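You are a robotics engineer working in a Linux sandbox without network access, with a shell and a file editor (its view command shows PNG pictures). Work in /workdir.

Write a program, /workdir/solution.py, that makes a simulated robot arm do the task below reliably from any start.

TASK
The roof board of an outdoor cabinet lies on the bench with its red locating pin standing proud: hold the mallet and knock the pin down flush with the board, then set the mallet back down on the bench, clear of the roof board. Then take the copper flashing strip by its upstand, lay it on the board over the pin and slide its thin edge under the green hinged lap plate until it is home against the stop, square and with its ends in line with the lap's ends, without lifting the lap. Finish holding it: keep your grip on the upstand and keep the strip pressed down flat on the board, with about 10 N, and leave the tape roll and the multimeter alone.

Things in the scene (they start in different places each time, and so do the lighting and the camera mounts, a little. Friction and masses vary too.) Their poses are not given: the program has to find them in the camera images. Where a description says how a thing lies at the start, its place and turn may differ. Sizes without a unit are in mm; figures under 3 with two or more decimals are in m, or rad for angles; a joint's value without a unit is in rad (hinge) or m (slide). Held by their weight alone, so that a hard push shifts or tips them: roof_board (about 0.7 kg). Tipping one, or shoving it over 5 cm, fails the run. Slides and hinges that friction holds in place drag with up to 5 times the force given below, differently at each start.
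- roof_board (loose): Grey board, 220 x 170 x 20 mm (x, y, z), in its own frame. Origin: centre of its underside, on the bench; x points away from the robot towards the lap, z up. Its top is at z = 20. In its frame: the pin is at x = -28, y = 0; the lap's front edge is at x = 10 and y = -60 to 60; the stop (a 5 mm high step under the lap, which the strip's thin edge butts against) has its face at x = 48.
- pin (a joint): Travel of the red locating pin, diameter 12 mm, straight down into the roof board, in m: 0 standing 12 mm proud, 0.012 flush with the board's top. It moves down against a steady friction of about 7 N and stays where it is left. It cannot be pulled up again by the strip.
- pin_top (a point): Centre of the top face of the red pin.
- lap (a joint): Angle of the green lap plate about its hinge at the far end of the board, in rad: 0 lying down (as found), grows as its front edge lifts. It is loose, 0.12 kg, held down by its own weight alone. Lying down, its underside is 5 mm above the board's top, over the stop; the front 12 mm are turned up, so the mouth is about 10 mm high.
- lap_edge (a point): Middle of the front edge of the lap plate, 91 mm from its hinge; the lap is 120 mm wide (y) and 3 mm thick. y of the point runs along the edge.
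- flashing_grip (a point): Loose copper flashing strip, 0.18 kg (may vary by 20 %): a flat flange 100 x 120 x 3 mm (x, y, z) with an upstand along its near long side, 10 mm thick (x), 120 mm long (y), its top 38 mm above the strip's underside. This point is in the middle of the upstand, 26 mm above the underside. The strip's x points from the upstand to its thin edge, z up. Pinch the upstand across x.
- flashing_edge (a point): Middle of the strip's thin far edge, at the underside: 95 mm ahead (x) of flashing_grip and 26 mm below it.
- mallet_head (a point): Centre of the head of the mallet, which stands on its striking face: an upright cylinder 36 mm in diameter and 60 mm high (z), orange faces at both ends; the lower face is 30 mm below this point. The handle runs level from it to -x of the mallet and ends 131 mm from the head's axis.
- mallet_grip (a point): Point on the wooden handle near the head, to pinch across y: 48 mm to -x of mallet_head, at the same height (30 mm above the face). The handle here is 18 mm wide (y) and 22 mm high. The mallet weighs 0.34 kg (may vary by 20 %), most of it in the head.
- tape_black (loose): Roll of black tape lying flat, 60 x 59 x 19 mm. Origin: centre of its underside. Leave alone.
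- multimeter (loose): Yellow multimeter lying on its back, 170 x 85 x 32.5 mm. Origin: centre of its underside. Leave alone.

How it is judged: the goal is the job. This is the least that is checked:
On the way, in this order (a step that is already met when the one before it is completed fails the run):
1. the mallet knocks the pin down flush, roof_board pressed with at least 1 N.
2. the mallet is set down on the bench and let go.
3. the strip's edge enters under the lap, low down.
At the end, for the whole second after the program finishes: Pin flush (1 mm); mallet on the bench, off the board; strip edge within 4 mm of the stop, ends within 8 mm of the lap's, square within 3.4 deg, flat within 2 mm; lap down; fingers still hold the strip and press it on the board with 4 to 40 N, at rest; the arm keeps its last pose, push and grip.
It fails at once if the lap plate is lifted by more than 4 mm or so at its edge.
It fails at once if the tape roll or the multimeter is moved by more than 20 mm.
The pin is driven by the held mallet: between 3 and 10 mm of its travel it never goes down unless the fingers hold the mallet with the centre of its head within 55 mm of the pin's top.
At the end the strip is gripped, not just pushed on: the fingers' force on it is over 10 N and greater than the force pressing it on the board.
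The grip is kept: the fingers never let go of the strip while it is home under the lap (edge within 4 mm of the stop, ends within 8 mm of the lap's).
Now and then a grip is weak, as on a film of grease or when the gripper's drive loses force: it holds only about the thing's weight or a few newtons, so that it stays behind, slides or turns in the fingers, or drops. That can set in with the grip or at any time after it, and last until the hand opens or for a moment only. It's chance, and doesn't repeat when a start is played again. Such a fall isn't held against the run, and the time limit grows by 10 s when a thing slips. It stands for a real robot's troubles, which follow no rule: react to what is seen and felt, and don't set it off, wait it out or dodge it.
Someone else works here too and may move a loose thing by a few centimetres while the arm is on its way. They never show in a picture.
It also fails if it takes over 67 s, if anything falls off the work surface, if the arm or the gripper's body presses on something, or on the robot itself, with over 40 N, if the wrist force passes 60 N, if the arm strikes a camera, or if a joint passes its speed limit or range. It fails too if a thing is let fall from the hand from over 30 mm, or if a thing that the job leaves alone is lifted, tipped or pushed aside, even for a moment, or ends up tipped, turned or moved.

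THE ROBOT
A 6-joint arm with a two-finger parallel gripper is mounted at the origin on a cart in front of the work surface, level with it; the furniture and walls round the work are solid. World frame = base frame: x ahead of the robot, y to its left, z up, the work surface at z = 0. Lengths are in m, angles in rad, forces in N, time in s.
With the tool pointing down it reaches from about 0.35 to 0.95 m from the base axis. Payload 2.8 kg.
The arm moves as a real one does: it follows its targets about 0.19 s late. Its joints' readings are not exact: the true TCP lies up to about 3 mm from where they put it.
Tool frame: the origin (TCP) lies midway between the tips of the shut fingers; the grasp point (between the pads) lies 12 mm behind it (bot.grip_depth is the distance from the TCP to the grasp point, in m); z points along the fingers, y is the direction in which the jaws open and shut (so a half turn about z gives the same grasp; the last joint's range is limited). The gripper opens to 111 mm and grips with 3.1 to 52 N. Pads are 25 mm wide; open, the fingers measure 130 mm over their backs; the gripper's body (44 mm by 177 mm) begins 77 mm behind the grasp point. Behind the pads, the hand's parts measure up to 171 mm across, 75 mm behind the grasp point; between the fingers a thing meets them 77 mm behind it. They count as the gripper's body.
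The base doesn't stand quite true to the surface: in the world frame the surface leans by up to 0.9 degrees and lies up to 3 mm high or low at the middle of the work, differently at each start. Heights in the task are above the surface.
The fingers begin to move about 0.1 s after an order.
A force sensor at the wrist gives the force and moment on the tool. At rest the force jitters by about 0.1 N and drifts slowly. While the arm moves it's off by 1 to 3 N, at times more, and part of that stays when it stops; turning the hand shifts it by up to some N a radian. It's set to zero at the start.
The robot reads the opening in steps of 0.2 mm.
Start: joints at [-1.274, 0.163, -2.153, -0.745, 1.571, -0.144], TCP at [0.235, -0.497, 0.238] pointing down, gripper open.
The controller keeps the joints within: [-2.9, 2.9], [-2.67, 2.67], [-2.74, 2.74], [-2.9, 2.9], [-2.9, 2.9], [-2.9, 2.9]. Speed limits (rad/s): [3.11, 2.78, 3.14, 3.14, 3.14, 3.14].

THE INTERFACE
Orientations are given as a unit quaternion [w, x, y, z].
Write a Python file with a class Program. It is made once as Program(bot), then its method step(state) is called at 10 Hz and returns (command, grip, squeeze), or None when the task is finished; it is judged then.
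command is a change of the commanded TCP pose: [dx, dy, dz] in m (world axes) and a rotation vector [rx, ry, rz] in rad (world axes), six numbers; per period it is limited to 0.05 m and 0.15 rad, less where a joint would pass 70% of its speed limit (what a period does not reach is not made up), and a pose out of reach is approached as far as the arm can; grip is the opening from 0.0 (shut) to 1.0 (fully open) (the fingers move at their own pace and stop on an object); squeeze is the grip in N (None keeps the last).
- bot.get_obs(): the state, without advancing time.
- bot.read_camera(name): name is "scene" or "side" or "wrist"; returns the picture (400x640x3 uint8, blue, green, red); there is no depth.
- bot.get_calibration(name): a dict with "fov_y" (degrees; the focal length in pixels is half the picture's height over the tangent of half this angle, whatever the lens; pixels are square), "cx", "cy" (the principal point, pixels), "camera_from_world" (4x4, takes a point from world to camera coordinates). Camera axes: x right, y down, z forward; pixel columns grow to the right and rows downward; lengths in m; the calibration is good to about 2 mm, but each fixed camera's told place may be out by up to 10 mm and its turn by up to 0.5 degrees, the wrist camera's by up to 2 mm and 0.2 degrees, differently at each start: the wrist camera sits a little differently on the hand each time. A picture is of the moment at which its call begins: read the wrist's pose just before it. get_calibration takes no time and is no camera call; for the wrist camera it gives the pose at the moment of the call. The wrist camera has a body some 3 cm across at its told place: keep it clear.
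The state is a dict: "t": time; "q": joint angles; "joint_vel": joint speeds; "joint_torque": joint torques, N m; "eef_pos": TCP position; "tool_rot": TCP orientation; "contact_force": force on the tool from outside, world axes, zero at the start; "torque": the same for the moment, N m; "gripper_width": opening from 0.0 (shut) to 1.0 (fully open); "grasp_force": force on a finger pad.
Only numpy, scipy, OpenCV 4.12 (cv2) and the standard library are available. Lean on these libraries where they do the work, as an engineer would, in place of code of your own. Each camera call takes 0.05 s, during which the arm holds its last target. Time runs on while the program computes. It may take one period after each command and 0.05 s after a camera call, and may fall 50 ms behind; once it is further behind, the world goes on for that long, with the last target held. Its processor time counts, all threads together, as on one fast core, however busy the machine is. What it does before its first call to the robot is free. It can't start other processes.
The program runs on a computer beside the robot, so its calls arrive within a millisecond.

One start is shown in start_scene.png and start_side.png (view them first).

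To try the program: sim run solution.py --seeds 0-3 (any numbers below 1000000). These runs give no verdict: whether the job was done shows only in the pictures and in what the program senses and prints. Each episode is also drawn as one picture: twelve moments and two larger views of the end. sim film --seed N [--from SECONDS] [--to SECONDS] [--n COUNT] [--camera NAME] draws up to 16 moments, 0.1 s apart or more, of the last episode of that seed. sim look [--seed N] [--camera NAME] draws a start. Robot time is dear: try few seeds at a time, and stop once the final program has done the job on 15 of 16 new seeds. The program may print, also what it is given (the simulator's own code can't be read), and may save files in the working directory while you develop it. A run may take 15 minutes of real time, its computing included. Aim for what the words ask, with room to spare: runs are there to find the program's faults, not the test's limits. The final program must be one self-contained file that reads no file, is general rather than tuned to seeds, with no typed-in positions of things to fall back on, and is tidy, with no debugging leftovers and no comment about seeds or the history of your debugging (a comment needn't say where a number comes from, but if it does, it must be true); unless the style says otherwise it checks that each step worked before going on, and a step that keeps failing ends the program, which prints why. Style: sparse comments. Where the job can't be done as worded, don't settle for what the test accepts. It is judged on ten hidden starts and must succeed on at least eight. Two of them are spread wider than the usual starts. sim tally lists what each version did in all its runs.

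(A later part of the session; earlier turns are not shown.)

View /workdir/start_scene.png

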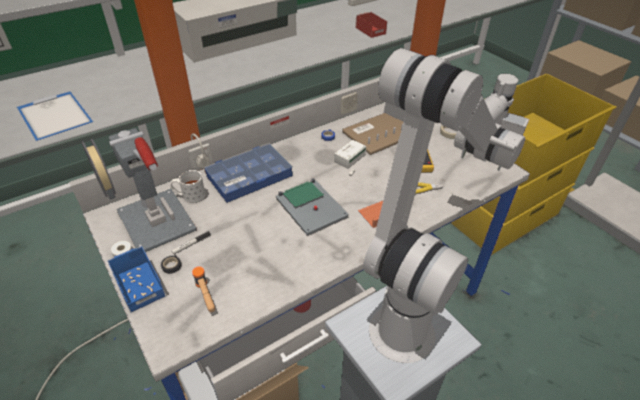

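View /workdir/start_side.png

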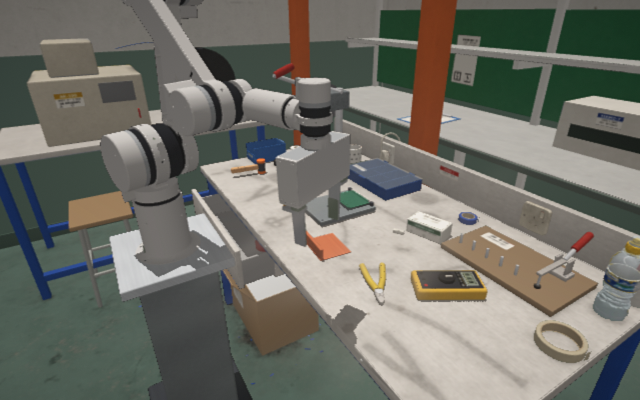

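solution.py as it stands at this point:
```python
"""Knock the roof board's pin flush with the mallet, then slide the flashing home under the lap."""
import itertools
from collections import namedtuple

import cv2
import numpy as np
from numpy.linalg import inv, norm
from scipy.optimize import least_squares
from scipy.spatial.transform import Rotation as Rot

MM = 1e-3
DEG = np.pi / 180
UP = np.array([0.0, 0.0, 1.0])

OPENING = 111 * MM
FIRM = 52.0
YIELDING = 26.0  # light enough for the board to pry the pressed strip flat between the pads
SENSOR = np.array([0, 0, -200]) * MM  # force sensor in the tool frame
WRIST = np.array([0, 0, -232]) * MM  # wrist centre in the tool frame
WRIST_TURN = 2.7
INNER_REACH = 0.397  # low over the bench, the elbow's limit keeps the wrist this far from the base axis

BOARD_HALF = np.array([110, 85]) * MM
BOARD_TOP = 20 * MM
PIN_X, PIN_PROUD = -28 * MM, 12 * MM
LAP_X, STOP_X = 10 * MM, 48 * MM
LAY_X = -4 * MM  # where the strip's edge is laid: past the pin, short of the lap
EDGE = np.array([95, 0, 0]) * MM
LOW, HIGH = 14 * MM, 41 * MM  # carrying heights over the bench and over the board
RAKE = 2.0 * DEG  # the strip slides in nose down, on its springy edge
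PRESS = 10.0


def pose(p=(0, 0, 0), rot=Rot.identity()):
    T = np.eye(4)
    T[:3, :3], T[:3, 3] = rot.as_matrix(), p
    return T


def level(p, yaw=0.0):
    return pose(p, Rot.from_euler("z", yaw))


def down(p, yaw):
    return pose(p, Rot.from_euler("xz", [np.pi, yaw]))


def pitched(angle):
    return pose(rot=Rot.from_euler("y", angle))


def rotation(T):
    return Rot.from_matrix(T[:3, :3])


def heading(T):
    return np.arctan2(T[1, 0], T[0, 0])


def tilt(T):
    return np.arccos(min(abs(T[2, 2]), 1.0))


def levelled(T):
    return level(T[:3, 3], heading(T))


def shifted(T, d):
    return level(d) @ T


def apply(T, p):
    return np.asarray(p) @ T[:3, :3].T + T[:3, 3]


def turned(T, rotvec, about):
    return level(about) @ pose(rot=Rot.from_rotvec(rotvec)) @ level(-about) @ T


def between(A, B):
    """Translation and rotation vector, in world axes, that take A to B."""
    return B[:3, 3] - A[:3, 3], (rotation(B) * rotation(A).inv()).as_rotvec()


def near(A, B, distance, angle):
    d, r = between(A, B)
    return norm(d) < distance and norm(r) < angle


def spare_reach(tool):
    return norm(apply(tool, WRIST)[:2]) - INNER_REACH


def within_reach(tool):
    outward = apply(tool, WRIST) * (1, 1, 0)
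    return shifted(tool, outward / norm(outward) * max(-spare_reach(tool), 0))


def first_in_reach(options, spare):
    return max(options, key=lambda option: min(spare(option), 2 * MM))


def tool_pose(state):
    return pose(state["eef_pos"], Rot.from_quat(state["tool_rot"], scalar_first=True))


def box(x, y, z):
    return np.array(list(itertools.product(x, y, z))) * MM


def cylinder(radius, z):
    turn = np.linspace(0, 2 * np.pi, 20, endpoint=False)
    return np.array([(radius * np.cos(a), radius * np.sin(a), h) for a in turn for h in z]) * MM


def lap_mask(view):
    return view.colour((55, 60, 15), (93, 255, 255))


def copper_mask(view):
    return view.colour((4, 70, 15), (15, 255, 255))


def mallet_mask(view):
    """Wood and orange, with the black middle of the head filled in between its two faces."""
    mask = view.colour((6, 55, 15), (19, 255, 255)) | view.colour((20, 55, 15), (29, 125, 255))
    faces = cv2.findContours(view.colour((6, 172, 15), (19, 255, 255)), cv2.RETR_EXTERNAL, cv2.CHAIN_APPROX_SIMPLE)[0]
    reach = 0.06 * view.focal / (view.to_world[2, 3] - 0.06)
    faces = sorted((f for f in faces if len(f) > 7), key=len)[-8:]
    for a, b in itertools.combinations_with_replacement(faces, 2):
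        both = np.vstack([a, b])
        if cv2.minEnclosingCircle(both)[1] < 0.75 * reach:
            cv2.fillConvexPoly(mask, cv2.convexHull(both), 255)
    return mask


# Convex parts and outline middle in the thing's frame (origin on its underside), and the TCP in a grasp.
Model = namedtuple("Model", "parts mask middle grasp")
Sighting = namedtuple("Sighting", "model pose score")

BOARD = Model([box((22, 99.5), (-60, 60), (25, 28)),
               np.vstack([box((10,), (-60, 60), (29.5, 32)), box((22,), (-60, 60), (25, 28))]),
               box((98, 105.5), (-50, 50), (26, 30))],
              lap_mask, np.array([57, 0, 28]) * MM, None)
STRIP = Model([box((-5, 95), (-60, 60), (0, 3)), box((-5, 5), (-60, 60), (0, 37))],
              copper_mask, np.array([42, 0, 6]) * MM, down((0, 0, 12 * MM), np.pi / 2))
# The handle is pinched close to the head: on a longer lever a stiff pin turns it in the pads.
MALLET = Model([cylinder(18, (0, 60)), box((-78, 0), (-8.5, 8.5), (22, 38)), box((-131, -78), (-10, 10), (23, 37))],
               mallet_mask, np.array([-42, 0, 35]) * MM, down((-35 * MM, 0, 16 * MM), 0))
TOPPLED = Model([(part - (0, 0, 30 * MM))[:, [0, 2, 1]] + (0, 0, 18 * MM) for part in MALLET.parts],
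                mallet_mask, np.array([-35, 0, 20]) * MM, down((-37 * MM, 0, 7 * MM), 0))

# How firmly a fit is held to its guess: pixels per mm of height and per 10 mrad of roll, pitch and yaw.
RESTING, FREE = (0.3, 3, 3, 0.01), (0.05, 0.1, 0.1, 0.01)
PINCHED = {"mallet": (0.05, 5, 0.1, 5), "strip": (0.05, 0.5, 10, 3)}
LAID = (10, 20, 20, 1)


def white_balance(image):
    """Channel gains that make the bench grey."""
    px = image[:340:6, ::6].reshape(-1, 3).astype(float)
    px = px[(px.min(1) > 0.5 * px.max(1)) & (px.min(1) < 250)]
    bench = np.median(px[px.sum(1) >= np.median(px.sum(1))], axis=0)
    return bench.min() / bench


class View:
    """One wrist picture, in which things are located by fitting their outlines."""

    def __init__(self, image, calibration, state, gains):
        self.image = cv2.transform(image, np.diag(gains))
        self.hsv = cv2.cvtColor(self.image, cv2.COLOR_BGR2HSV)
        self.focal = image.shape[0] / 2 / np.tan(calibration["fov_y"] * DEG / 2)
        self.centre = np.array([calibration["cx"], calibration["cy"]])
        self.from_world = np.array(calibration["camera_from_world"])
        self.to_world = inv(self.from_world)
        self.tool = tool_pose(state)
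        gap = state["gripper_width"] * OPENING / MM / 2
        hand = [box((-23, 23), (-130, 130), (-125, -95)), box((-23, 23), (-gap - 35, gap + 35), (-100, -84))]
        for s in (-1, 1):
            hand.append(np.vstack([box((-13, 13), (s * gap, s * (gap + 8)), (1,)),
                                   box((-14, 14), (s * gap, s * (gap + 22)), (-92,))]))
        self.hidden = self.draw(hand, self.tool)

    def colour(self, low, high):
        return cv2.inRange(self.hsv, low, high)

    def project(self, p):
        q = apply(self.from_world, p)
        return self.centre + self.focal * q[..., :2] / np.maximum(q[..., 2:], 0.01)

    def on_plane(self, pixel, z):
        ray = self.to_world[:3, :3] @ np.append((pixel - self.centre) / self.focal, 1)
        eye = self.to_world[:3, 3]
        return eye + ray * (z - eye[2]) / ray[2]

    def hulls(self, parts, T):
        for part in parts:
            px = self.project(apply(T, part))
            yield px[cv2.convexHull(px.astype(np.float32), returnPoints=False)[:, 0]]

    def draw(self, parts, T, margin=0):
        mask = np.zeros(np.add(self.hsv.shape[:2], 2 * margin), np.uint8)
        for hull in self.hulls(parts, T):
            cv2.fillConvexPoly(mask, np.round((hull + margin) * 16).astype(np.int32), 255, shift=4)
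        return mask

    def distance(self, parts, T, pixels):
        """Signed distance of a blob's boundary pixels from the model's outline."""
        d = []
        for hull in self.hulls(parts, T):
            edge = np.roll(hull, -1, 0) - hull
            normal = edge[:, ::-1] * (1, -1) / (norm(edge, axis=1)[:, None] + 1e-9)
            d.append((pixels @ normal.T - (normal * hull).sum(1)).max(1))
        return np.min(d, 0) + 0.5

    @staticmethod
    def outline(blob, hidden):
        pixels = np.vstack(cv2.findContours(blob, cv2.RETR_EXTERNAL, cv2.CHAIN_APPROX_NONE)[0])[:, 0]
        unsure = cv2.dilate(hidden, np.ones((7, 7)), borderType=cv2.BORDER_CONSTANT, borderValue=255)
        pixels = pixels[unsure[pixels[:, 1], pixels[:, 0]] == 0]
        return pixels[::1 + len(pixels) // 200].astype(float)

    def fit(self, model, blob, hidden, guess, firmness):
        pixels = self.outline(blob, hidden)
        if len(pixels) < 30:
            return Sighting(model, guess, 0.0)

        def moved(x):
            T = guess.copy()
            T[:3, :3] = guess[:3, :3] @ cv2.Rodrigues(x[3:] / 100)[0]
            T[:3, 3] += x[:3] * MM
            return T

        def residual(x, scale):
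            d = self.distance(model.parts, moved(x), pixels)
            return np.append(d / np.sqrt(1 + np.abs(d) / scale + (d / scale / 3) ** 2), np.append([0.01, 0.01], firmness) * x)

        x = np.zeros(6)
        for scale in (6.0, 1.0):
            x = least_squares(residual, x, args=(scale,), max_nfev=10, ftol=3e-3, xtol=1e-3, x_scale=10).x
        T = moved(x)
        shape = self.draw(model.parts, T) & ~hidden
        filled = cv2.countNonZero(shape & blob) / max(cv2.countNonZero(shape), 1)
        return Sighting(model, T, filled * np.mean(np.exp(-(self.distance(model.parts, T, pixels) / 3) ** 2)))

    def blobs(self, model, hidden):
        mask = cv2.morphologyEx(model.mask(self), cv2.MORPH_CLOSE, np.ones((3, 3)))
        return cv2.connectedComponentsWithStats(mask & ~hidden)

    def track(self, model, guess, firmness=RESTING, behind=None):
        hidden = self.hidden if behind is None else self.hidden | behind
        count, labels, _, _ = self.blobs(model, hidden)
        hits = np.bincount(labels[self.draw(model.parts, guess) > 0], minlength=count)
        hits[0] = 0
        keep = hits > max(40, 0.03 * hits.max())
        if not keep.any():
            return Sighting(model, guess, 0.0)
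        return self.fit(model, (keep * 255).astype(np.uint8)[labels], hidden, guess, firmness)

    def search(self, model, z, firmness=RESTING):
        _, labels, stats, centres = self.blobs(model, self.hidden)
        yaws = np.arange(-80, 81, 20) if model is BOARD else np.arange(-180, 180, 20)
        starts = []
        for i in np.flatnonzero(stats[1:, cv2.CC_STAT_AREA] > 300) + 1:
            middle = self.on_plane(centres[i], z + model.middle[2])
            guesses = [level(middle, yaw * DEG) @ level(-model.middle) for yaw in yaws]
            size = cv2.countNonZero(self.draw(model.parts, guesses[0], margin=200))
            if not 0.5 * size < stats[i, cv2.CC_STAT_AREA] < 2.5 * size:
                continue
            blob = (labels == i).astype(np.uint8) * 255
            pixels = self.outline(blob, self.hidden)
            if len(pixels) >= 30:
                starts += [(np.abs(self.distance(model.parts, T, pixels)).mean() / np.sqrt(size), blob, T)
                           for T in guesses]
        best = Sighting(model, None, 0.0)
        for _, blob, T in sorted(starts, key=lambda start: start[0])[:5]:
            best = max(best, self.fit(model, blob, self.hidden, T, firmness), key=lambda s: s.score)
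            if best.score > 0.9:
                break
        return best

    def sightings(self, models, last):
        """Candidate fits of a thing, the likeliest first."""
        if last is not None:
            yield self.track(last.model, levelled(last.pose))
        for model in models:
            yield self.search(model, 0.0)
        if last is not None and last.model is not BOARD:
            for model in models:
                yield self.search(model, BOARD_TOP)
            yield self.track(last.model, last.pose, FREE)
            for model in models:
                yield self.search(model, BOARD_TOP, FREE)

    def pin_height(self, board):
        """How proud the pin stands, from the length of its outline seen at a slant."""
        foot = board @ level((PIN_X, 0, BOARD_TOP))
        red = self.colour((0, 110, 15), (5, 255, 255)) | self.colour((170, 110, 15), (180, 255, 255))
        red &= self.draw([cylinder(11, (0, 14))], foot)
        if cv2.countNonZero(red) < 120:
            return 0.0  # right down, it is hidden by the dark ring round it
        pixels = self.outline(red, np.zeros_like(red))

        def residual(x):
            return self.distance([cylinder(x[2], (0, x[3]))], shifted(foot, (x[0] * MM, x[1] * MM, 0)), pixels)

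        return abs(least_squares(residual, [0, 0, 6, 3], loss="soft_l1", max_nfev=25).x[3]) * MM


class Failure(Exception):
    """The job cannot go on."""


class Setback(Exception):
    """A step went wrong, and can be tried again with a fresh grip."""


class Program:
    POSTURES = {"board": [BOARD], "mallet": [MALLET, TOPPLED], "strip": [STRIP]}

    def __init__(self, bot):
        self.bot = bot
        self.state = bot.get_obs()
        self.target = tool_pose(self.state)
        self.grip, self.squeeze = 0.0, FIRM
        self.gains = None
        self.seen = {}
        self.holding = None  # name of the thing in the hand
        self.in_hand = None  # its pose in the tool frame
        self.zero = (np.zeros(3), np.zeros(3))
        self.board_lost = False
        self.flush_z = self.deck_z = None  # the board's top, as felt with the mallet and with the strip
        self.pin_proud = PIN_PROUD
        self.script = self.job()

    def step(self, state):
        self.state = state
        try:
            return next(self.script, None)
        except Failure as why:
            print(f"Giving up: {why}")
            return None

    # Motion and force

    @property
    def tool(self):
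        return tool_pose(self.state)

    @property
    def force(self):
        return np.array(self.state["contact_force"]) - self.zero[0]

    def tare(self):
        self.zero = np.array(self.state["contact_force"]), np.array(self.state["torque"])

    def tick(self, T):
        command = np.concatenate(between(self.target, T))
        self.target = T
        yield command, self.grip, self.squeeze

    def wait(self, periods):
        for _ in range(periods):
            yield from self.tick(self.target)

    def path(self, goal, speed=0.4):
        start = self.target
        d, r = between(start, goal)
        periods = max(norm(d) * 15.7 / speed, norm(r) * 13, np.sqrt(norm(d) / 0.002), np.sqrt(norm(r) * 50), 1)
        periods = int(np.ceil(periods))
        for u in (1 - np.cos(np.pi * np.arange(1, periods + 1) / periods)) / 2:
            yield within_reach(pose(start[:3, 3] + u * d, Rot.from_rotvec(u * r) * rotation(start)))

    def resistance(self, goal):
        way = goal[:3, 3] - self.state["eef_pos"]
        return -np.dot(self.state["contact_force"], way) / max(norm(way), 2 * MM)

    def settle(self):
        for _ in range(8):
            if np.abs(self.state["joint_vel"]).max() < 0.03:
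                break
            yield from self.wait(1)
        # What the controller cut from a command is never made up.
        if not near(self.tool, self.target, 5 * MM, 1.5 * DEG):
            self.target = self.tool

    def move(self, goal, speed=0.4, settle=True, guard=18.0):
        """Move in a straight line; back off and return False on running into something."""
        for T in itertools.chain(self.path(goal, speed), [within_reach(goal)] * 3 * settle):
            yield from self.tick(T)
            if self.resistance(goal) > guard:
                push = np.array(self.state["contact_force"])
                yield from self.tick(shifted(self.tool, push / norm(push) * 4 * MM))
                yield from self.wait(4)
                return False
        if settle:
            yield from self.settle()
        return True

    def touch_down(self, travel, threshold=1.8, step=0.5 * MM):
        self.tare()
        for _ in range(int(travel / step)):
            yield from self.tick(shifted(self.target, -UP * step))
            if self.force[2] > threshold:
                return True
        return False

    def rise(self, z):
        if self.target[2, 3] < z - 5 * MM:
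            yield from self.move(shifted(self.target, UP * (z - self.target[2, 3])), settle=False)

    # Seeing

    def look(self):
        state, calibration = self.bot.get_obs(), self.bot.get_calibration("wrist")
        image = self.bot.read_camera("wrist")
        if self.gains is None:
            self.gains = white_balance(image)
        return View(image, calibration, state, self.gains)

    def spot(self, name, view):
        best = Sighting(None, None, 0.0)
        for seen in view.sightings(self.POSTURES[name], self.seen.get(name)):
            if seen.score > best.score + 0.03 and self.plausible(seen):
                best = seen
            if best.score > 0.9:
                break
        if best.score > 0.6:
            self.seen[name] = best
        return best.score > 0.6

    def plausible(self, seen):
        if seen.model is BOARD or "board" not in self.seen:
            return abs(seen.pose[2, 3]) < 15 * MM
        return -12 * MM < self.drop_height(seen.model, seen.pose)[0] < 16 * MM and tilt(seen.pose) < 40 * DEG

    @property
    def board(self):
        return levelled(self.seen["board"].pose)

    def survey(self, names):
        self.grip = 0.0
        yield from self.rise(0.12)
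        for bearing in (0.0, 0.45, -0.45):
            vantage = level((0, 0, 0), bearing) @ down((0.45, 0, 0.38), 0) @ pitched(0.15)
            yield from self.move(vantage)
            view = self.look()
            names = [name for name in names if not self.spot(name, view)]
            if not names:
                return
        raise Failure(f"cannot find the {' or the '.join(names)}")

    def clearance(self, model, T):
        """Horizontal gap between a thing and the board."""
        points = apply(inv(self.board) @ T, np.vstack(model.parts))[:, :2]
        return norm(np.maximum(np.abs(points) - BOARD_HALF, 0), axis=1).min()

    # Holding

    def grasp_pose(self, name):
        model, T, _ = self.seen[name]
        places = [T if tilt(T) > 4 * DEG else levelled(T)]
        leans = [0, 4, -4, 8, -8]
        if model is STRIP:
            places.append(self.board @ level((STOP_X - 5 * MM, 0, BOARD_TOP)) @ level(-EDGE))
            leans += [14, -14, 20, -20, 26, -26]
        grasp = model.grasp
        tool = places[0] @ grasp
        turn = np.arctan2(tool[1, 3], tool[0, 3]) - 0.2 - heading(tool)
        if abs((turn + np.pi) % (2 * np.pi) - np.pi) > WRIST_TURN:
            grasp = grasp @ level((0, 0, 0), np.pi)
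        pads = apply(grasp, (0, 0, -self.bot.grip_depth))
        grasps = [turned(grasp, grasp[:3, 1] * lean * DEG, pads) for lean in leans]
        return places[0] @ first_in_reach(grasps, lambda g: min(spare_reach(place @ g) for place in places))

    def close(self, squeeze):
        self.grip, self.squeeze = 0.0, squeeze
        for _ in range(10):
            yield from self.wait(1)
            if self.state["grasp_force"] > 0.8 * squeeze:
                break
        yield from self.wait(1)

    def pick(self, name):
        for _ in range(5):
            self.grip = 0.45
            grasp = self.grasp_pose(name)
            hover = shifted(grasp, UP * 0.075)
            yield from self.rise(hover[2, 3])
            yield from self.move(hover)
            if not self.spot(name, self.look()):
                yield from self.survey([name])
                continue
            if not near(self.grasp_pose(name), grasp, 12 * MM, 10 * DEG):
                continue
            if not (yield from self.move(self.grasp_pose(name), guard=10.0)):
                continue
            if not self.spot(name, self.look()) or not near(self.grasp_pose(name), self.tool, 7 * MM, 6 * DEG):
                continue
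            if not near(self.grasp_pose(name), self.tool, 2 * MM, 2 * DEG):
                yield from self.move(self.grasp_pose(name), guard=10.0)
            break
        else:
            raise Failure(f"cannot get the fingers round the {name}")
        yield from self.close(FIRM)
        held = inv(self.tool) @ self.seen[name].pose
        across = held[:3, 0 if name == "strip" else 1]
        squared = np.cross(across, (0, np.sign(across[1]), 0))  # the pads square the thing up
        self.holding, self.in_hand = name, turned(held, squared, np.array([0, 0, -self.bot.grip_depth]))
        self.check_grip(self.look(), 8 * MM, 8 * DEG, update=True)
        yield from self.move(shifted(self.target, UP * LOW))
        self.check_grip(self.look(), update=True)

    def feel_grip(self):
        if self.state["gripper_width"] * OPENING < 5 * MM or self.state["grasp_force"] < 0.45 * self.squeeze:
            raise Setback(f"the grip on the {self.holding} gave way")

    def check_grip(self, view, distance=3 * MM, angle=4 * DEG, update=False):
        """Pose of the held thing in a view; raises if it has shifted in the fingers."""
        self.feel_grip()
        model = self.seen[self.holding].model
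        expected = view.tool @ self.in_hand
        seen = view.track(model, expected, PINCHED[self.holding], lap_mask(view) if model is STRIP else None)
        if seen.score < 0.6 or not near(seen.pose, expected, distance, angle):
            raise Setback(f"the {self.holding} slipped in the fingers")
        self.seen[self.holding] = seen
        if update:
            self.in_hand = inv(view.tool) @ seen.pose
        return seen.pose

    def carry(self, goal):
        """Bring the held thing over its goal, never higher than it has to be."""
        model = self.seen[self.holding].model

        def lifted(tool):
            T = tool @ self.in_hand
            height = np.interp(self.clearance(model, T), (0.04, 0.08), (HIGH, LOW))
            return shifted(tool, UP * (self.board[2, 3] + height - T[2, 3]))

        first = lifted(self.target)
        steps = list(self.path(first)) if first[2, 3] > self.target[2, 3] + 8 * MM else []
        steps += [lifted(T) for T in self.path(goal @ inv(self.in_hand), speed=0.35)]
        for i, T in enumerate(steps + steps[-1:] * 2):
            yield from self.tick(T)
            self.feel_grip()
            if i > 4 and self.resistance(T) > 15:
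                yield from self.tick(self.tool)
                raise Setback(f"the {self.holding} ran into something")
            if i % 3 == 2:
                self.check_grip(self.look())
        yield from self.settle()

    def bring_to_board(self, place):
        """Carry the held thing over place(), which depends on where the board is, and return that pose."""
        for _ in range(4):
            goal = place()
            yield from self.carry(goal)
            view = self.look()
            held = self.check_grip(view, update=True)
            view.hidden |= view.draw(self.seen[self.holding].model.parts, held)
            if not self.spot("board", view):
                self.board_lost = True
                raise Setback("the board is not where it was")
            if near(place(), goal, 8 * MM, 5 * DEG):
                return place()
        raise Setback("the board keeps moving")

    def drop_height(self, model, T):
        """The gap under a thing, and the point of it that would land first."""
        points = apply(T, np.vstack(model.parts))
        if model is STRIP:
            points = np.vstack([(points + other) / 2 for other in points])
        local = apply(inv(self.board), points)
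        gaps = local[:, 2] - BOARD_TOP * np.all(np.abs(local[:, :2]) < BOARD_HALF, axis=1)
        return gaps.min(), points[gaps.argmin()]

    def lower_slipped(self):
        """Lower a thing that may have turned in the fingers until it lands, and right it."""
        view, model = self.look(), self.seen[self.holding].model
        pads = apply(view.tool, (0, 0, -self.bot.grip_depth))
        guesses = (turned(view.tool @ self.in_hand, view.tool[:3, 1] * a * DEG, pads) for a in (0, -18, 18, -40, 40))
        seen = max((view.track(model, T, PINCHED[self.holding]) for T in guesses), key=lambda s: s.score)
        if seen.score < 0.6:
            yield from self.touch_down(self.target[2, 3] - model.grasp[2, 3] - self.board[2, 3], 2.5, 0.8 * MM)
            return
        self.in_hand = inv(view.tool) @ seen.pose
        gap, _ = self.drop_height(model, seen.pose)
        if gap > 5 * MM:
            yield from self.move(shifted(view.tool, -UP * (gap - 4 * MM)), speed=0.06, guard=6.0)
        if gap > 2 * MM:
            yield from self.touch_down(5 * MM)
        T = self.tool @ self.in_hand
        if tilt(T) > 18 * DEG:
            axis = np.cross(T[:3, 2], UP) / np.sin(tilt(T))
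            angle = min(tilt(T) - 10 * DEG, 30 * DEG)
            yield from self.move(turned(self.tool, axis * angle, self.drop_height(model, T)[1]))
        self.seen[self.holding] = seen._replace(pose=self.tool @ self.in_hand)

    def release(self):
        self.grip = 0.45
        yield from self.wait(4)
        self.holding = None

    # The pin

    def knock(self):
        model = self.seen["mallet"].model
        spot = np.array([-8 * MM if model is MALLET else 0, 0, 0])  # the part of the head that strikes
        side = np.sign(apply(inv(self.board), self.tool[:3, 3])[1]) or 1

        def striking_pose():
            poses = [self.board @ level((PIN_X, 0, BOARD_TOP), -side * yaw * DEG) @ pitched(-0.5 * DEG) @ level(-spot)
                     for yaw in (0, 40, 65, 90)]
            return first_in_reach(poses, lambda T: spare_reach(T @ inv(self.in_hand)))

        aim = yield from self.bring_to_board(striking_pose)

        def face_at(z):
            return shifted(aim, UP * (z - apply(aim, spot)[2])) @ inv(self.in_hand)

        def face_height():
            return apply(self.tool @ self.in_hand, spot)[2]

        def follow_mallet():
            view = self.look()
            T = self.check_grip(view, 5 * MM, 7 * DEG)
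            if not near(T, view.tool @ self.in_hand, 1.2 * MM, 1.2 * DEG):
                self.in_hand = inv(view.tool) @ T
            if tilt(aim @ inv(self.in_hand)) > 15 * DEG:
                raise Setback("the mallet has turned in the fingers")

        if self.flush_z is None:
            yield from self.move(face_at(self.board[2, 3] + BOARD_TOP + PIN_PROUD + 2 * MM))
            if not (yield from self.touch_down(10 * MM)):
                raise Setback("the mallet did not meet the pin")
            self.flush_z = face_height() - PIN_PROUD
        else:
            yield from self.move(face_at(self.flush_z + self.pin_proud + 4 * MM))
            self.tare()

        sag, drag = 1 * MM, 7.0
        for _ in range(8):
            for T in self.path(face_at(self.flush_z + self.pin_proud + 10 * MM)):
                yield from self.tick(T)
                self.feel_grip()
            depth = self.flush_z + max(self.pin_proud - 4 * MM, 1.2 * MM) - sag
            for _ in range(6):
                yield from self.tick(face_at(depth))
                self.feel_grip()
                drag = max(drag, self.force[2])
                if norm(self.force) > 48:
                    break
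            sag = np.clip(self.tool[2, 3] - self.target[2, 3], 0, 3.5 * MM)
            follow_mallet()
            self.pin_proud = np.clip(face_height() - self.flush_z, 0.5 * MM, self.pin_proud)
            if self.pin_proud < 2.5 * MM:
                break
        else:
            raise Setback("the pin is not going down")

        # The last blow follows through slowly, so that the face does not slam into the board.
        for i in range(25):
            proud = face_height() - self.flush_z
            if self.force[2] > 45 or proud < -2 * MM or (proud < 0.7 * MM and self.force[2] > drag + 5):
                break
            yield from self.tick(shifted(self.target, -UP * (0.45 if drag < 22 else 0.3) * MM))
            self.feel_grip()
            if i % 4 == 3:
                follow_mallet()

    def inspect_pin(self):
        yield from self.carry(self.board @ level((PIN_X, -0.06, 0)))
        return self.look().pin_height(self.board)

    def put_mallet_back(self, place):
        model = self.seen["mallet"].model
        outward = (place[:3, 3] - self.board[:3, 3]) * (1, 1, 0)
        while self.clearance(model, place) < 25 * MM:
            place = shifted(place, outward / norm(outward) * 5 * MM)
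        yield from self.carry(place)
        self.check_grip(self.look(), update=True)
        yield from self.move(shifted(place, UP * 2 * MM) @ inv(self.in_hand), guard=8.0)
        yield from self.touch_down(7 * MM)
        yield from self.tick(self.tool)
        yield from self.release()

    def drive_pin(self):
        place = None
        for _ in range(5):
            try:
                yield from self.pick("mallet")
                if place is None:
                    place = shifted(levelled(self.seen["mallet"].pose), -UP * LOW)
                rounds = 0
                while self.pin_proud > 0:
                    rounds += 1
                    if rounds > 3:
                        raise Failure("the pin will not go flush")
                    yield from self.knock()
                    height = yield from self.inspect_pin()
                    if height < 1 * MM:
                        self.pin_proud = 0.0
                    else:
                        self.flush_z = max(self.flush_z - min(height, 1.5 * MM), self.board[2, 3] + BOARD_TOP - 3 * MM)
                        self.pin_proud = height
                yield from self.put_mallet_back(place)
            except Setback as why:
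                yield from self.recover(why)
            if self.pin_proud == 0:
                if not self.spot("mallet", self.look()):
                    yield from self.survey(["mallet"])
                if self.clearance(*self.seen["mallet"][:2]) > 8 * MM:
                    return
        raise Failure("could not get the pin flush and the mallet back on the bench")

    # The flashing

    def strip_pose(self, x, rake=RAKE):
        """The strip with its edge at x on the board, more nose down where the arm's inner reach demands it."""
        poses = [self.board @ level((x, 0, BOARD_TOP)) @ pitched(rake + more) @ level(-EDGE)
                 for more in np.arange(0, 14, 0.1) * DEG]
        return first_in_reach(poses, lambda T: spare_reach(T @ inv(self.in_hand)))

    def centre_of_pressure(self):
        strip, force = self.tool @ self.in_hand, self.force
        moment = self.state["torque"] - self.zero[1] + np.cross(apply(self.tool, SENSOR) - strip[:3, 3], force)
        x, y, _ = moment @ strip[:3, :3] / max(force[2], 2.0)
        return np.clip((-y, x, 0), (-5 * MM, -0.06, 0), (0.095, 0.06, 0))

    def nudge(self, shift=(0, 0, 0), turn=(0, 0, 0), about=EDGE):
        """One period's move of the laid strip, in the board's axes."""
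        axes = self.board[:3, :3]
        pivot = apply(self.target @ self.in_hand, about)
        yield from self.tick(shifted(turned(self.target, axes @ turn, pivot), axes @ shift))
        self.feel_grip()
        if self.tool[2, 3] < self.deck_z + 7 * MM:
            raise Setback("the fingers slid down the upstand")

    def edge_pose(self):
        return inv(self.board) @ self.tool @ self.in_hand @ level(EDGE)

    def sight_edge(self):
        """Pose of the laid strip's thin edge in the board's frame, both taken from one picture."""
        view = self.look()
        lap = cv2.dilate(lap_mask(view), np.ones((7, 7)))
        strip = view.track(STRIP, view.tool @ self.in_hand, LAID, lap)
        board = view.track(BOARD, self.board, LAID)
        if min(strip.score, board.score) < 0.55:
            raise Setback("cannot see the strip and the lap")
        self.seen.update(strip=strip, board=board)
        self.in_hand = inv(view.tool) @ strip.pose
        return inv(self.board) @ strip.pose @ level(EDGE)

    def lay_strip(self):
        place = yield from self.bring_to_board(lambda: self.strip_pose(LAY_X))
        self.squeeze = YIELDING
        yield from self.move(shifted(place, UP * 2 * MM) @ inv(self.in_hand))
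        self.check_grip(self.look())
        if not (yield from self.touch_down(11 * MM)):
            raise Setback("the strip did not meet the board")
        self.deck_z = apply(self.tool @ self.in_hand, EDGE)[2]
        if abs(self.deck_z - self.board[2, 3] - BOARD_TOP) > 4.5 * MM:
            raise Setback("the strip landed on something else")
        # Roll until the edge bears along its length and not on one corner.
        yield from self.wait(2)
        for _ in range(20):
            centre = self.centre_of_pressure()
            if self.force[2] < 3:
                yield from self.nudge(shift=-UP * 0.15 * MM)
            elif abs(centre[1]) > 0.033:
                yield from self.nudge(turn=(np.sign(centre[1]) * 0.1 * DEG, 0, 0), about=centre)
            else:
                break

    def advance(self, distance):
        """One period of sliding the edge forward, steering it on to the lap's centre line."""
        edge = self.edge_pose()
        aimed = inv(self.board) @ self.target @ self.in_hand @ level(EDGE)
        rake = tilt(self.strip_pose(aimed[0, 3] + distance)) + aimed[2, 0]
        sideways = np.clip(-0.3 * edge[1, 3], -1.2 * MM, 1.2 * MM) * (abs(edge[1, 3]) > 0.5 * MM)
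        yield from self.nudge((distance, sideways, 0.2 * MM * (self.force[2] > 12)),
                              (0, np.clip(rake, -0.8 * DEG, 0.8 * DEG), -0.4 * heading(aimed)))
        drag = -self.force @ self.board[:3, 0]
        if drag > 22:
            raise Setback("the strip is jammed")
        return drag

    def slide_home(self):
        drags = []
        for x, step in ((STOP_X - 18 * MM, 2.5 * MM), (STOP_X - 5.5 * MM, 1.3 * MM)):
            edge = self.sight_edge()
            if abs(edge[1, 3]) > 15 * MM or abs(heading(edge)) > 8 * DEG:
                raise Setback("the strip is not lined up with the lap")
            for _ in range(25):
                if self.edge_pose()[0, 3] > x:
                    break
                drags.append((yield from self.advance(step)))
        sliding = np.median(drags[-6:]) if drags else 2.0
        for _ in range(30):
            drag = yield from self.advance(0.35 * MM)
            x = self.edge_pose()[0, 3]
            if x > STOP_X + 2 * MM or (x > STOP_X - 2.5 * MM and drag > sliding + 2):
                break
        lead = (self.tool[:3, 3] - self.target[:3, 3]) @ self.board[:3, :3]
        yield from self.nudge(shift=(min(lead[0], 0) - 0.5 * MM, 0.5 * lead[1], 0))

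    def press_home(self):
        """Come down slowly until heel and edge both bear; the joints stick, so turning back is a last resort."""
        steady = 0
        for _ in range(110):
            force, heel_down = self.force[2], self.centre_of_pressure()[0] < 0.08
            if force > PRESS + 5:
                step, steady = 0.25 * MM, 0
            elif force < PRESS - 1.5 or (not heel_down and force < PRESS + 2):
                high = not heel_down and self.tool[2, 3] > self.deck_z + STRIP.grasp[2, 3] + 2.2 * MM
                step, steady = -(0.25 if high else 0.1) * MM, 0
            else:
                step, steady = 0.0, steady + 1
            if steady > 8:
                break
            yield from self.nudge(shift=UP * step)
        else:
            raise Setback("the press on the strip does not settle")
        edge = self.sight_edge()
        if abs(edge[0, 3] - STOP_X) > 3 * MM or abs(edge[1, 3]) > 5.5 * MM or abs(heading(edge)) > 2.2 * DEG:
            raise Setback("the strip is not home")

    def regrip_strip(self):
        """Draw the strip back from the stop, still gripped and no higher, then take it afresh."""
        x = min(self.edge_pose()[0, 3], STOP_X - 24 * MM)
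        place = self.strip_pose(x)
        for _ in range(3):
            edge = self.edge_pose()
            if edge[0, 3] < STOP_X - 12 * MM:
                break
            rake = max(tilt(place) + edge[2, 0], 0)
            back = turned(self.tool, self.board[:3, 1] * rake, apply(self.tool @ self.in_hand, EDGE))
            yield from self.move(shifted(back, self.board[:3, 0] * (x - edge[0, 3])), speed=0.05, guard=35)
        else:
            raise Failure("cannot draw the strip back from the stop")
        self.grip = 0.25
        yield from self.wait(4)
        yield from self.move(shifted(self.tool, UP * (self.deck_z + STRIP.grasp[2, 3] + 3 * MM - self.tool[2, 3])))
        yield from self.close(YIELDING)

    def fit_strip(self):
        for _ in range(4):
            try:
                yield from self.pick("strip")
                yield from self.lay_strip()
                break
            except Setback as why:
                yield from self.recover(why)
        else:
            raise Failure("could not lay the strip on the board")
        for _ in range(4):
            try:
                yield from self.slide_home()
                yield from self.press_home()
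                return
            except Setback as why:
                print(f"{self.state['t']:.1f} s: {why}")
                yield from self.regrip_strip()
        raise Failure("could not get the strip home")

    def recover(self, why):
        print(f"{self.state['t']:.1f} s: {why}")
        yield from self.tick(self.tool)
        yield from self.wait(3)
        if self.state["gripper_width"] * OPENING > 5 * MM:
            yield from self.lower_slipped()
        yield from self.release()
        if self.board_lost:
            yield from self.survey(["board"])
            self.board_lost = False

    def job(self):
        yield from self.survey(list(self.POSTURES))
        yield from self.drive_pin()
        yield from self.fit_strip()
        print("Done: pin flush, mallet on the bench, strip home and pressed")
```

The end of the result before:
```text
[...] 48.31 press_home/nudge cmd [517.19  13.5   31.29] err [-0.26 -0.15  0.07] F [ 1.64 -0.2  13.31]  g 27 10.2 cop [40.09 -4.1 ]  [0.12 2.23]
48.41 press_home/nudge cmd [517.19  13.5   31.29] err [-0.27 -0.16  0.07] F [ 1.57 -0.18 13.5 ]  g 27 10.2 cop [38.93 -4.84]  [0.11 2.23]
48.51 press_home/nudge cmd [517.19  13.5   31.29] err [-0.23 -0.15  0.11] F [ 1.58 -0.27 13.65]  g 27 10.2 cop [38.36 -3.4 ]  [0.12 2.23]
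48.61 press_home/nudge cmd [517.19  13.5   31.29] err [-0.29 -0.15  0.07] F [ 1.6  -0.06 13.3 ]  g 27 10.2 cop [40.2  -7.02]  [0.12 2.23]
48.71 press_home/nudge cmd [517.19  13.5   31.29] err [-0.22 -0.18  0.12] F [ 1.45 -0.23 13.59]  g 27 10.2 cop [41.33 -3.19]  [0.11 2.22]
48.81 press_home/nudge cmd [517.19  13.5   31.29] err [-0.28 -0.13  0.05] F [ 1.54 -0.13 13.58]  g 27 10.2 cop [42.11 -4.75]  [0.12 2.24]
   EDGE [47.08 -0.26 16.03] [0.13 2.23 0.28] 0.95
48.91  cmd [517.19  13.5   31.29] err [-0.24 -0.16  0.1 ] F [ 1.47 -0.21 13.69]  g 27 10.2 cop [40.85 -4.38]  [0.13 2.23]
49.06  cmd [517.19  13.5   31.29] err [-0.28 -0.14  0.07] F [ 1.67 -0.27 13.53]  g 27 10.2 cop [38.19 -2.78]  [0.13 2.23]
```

```bash
cd /workdir; sed -n '/^6\.[0-9]* /,/^15\./p' d/r2750/log.txt | grep -v -e 'pick/move' -e rise | sed 's/drive_pin.//;s/knock.knock.bring_to_board.//' | cut -c1-170; ls d/r2750 | head -20 | tr '\n' ' '
```

View /workdir/pics/film_17_2.png

```text
   SPOT mallet True 0.95 [475.03 179.34   0.1 ] [  0.21   0.17 -25.68] 
6.34 pick/close cmd [443.81 193.89  16.24] err [-0.03 -0.34  0.85] F [ 0.26 -0.08 -0.16] M [-0.01 -0.02  0.02] g 0 50.0
6.49 pick/close cmd [443.81 193.89  16.24] err [ 0.32 -0.24  1.18] F [ 0.07 -0.29  0.12] M [ 0.   -0.02  0.01] g 0 50.0
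6.59 pick/close cmd [443.81 193.89  16.24] err [ 0.35 -0.23  1.23] F [-0.02 -0.23 -0.08] M [-0.   -0.02  0.01] g 0 42.4
6.69 pick/close cmd [443.81 193.89  16.24] err [ 0.41 -0.23  1.26] F [-0.07 -0.3  -0.21] M [ 0.02 -0.02 -0.01] g 0 30.5
6.79 pick/close cmd [443.81 193.89  16.24] err [ 0.44 -0.24  1.3 ] F [-0.78 -0.54  0.12] M [-0.06  0.17  0.13] g 7 18.3
6.89 pick/close cmd [443.81 193.89  16.24] err [ 0.46 -0.19  1.31] F [ 0.27 -0.5  -0.94] M [-0.02  0.02  0.  ] g 52 17.7
   HELD 0.95 [ 0.14 -1.42 -0.67] [ 0.07  0.3  -0.03] world [474.48 177.88  -0.58] [  0.13   0.48 -25.81]
   LOST 0.97 [-2.29 -0.13 -3.36] [-0.06  3.19 -0.44]
7.74 recover cmd [445.14 193.95  31.61] err [0. 0. 0.] F [-0.01 -0.19 -3.69] M [0.03 0.09 0.01] g 52 17.7
7.89 recover cmd [445.14 193.95  31.61] err [-0.62 -0.2  -0.35] F [ 0.01 -0.37 -3.59] M [0.05 0.08 0.01] g 52 17.7
7.99 recover cmd [445.14 193.95  31.61] err [-0.63 -0.22 -0.33] F [-0.03 -0.05 -3.53] M [ 0.05  0.08 -0.01] g 52 17.7
8.09 recover cmd [445.14 193.95  31.61] err [-0.65 -0.18 -0.35] F [ 0.03  0.03 -3.31] M [0.04 0.08 0.  ] g 52 17.7
8.19 recover/lower_slipped/move cmd [444.81 193.85  28.32] err [-0.32 -0.1   2.95] F [ 0.37  0.06 -3.67] M [0.05 0.08 0.02] g 52 17.7
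8.40 recover/lower_slipped/move cmd [444.49 193.75  25.03] err [ 0.06 -0.19  6.23] F [ 0.06  0.   -3.43] M [ 0.04  0.08 -0.  ] g 52 17.7
8.50 recover/lower_slipped/move cmd [444.49 193.75  25.03] err [ 0.06 -0.19  6.24] F [ 0.04 -0.07 -3.53] M [0.04 0.09 0.01] g 52 17.7
8.60 recover/lower_slipped/move cmd [444.49 193.75  25.03] err [0.93 0.04 5.98] F [ 0.55 -0.16 -3.3 ] M [0.05 0.04 0.01] g 52 17.7
8.70 recover/lower_slipped/move cmd [444.49 193.75  25.03] err [-0.23 -0.27  2.71] F [ 0.38 -0.23 -3.57] M [ 0.03  0.07 -0.  ] g 52 17.7
8.80 recover/lower_slipped/move/settle cmd [444.49 193.75  25.03] err [-1.03 -0.63  0.56] F [ 0.2  -0.29 -3.32] M [ 0.05  0.09 -0.01] g 52 17.7
8.90 recover/lower_slipped/touch_down cmd [444.49 193.75  24.53] err [-0.8  -0.97  0.85] F [0. 0. 0.] M [0. 0. 0.] g 52 17.7
9.00 recover/lower_slipped/touch_down cmd [444.49 193.75  24.03] err [-0.63 -0.96  1.52] F [-0.29 -0.03  0.06] M [ 0.02  0.   -0.01] g 52 17.7
9.10 recover/lower_slipped/touch_down cmd [444.49 193.75  23.53] err [-0.44 -0.9   2.11] F [-0.18 -0.04  0.22] M [ 0.03 -0.01 -0.01] g 52 17.7
9.20 recover/lower_slipped/touch_down cmd [444.49 193.75  23.03] err [-0.67 -0.95  1.91] F [-0.07  0.06 -0.39] M [ 0.01 -0.01 -0.01] g 52 17.7
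9.30 recover/lower_slipped/touch_down cmd [444.49 193.75  22.53] err [-1.   -1.15  1.53] F [-0.12 -0.4  -0.08] M [ 0.03 -0.01 -0.02] g 52 17.7
9.40 recover/lower_slipped/touch_down cmd [444.49 193.75  22.03] err [-1.1  -1.25  1.41] F [-0.38  0.1   0.36] M [ 0.02 -0.02 -0.01] g 52 17.7
9.50 recover/lower_slipped/touch_down cmd [444.49 193.75  21.53] err [-1.21 -1.27  1.43] F [-0.3  -0.24  0.02] M [ 0.02 -0.02 -0.01] g 52 17.7
9.60 recover/lower_slipped/touch_down cmd [444.49 193.75  21.03] err [-0.83 -1.17  1.59] F [-0.28 -0.69 -0.03] M [ 0.01 -0.01 -0.04] g 52 17.7
9.70 recover/lower_slipped/touch_down cmd [444.49 193.75  20.53] err [-0.08 -0.98  1.89] F [-0.12 -0.24  0.47] M [ 0.   -0.01 -0.03] g 52 17.7
9.80 recover/lower_slipped/touch_down cmd [444.49 193.75  20.03] err [ 0.09 -0.94  1.95] F [-0.3  -0.26  0.33] M [ 0.01 -0.01 -0.  ] g 52 17.7
9.90 recover/release cmd [444.49 193.75  20.03] err [ 0.37 -0.85  1.69] F [-1.64 -0.18  3.91] M [-0.1   0.06 -0.06] g 52 17.7
10.00 recover/release cmd [444.49 193.75  20.03] err [ 0.71 -0.79  1.49] F [-2.93 -0.05  7.94] M [-0.15  0.14 -0.08] g 52 17.7
10.10 recover/release cmd [444.49 193.75  20.03] err [ 0.57 -0.81  0.99] F [-0.4  -0.16  3.02] M [-0.03 -0.08 -0.02] g 0 25.4
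10.20 recover/release cmd [444.49 193.75  20.03] err [ 0.44 -0.87  0.73] F [-0.53 -0.28  3.41] M [-0.01 -0.09 -0.03] g 0 37.1
   SPOT mallet True 0.95 [475.7  176.26   0.2 ] [  0.03   0.08 -25.98] 
   SPOT mallet True 0.95 [475.34 176.96  -0.09] [  0.14   0.14 -25.81] 
13.00 pick/close cmd [443.84 192.2   15.91] err [ 0.02 -0.44  0.63] F [-0.35 -0.28  3.36] M [-0.02 -0.1  -0.03] g 0 50.0
13.10 pick/close cmd [443.84 192.2   15.91] err [ 0.06 -0.42  0.65] F [-0.48  0.01  3.59] M [-0.03 -0.08 -0.01] g 0 50.0
13.20 pick/close cmd [443.84 192.2   15.91] err [ 0.11 -0.39  0.68] F [-0.51 -0.01  3.35] M [-0.02 -0.1  -0.01] g 0 42.4
13.30 pick/close cmd [443.84 192.2   15.91] err [ 0.16 -0.38  0.71] F [-0.73 -0.05  3.58] M [-0.03 -0.09 -0.  ] g 0 30.5
13.40 pick/close cmd [443.84 192.2   15.91] err [ 0.14 -0.42  0.7 ] F [-2.02 -0.54  4.19] M [-0.12  0.15  0.07] g 5 18.3
13.50 pick/close cmd [443.84 192.2   15.91] err [ 0.2  -0.38  0.74] F [-0.85 -0.81  3.49] M [-0.11 -0.07 -0.03] g 52 17.7
   HELD 0.96 [ 0.12 -1.34 -0.29] [ 0.07  0.32 -0.03] world [474.84 175.65  -0.39] [  0.09   0.46 -25.84]
   LOST 0.97 [-2.76 -0.15 -3.12] [-0.1   3.66 -0.67]
14.35 recover cmd [445.24 192.19  31.33] err [0. 0. 0.] F [-0.51 -0.02 -0.02] M [ 0.01 -0.01 -0.02] g 52 17.7
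14.50 recover cmd [445.24 192.19  31.33] err [-0.61 -0.18 -0.33] F [-0.39 -0.19  0.06] M [-0.    0.01 -0.02] g 52 17.7
14.60 recover cmd [445.24 192.19  31.33] err [-0.65 -0.18 -0.35] F [-0.15  0.09  0.07] M [ 0.01 -0.   -0.02] g 52 17.7
14.70 recover cmd [445.24 192.19  31.33] err [-0.65 -0.19 -0.34] F [-0.21  0.14  0.18] M [ 0.01 -0.01 -0.02] g 52 17.7
14.80 recover/lower_slipped/move cmd [444.91 192.09  27.57] err [-0.33 -0.1   3.4 ] F [-0.27  0.06 -0.01] M [-0.01 -0.01 -0.01] g 52 17.7
15.01 recover/lower_slipped/move cmd [444.57 191.99  23.81] err [ 0.08 -0.2   7.18] F [-0.14  0.17  0.11] M [ 0.   -0.   -0.02] g 52 17.7
02.50.pk 04.54.pk 05.19.pk 06.34.pk 06.99.pk 07.74.pk 08.19.pk 11.40.pk 12.55.pk 13.60.pk 14.35.pk 14.80.pk 18.11.pk 19.26.pk 20.31.pk 21.06.pk 21.41.pk 21.76.pk 22.11.pk 22.46.pk
```

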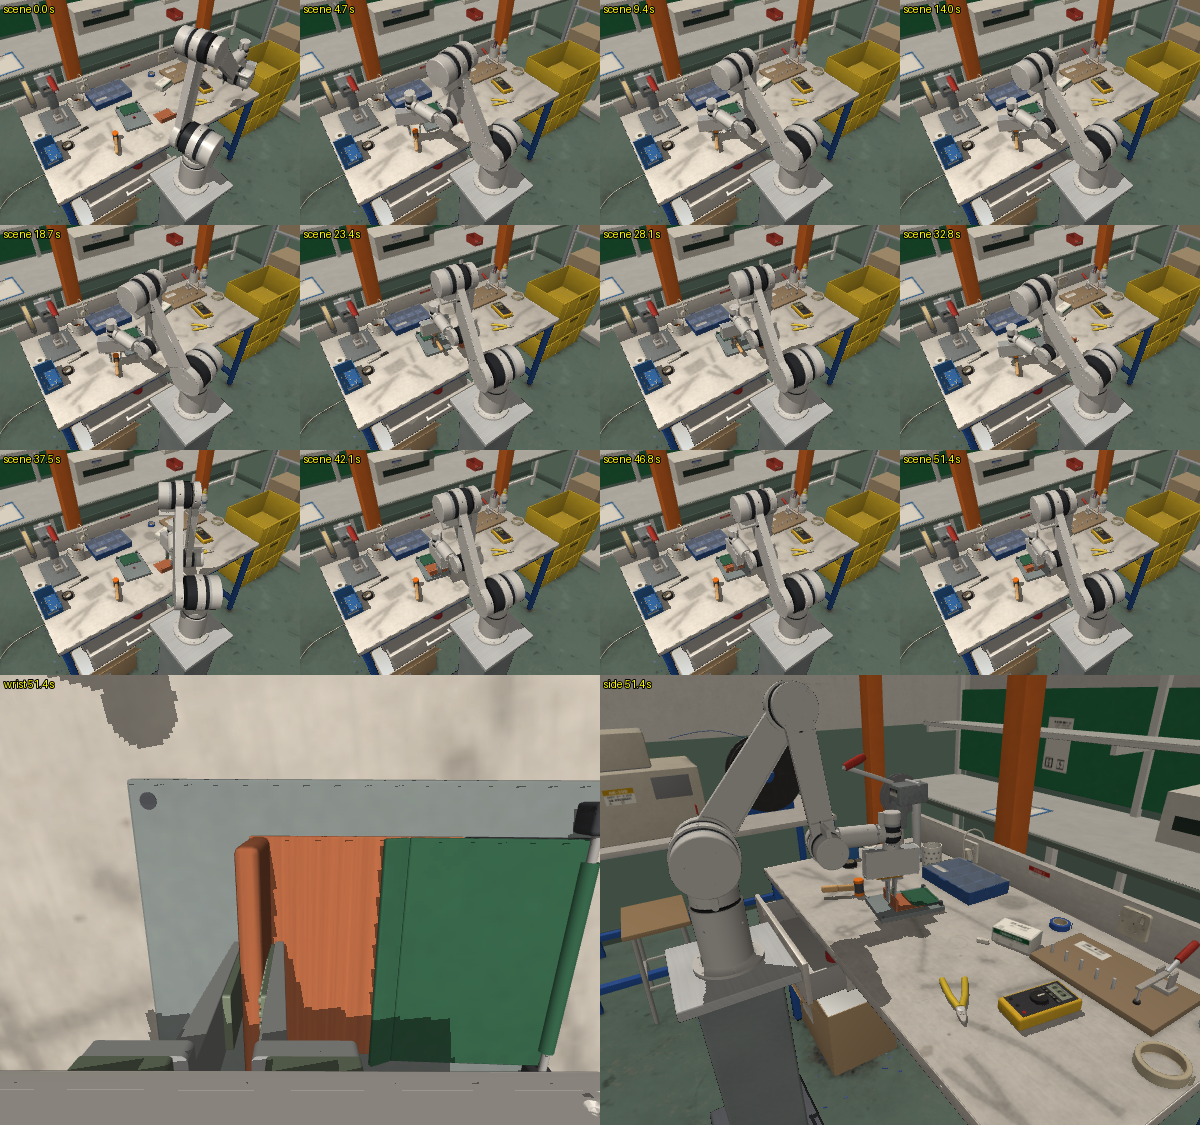

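```bash
cd /workdir; cat > e6.py <<'E'
exec(open('ed.py').read())
rep('''        yield from self.move(shifted(self.target, UP * LOW))
        self.check_grip(self.look(), update=True)''','''        yield from self.move(shifted(self.target, UP * LOW))
        self.check_grip(self.look(), 7 * MM, 6 * DEG, update=True)  # it may settle a little as it takes its weight''')
open('solution.py','w').write(s)
E
python3 e6.py;  cat solution.py dev.py > run.py; sim run run.py --seeds 3-8
```

```text
seed 3: stopped at 67.00 s: out of time (67.0 s)
  peaks (forces smoothed over 0.04 s; joint_speed as a share of its limit): {'wrist_N': 25.46, 'joint_speed': 0.6}; upsets: ['mallet was moved 25 mm at 3.4 s']
  printed:
    d/r2235
    knocked t 15.2 flush-vision -1.8 force 19.5 proud 0.06
    pin seen 0.00 at 16.8
    46.8 s: the press on the strip does not settle
    62.5 s: the press on the strip does not settle
seed 4: ran (38.05 s)
  peaks (forces smoothed over 0.04 s; joint_speed as a share of its limit): {'wrist_N': 20.49, 'joint_speed': 0.61}
  printed:
    d/r7347
    knocked t 13.9 flush-vision 0.3 force 19.4 proud 0.15
    pin seen 0.00 at 15.5
    Done: pin flush, mallet on the bench, strip home and pressed
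    end t 35.5
    edge [47.6   1.14 15.99] [-0.6   2.18 -0.28] F [-0.15 -0.39 12.71] -> [-0.02 -0.47 12.31] cop [49.51  3.22] grasp 27
seed 5: ran (38.42 s, 0.17 s of it while the program computed)
  peaks (forces smoothed over 0.04 s; joint_speed as a share of its limit): {'wrist_N': 20.21, 'joint_speed': 0.33}
  printed:
    d/r8829
    knocked t 14.7 flush-vision -1.3 force 20.4 proud 0.18
    pin seen 0.00 at 16.2
    Done: pin flush, mallet on the bench, strip home and pressed
    end t 35.9
    edge [46.72 -0.68 16.37] [ 0.13  2.24 -0.49] F [ 0.34  0.04 14.89] -> [ 0.18 -0.12 14.97] cop [49.4   1.81] grasp 27
seed 6: ran (38.35 s)
  peaks (forces smoothed over 0.04 s; joint_speed as a share of its limit): {'wrist_N': 21.97, 'joint_speed': 0.33}
  printed:
    d/r4720
    knocked t 14.2 flush-vision -0.4 force 19.7 proud 0.24
    pin seen 0.00 at 15.8
    Done: pin flush, mallet on the bench, strip home and pressed
    end t 35.9
    edge [48.1  -0.2  17.51] [ 0.08  2.01 -0.01] F [-13.12   1.87  10.67] -> [-12.93   2.09  10.7 ] cop [50.68 -6.63] grasp 26
seed 7: ran (38.7 s)
  peaks (forces smoothed over 0.04 s; joint_speed as a share of its limit): {'wrist_N': 13.6, 'joint_speed': 0.57}
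  printed:
    d/r6715
    knocked t 14.7 flush-vision -1.2 force 14.6 proud 0.15
    pin seen 0.00 at 16.2
    Done: pin flush, mallet on the bench, strip home and pressed
    end t 36.2
    edge [46.81 -0.44 15.44] [ 0.07  2.21 -0.39] F [-3.19 -0.26 14.32] -> [-3.46 -0.2  14.31] cop [52.35  9.55] grasp 27
seed 8: ran (52.94 s, 0.19 s of it while the program computed)
  peaks (forces smoothed over 0.04 s; joint_speed as a share of its limit): {'wrist_N': 35.72, 'joint_speed': 0.37}; upsets: ['mallet was moved 16 mm at 3.9 s']
  printed:
    d/r2015
    knocked t 14.7 flush-vision 0.7 force 18.6 proud 0.20
    pin seen 0.00 at 16.3
    43.7 s: the press on the strip does not settle
    Done: pin flush, mallet on the bench, strip home and pressed
    end t 50.4
    edge [48.16  0.9  19.55] [ 0.08  1.85 -0.02] F [-3.21  0.05 13.28] -> [-3.35  0.24 13.32] cop [41.35  1.65] grasp 26
seed 3 drawn, picture: /workdir/pics/film_23_3.png
seed 4 drawn, picture: /workdir/pics/film_23_4.png
seed 5 drawn, picture: /workdir/pics/film_23_5.png
seed 6 drawn, picture: /workdir/pics/film_23_6.png
seed 7 drawn, picture: /workdir/pics/film_23_7.png
seed 8 drawn, picture: /workdir/pics/film_23_8.png
6 run
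```

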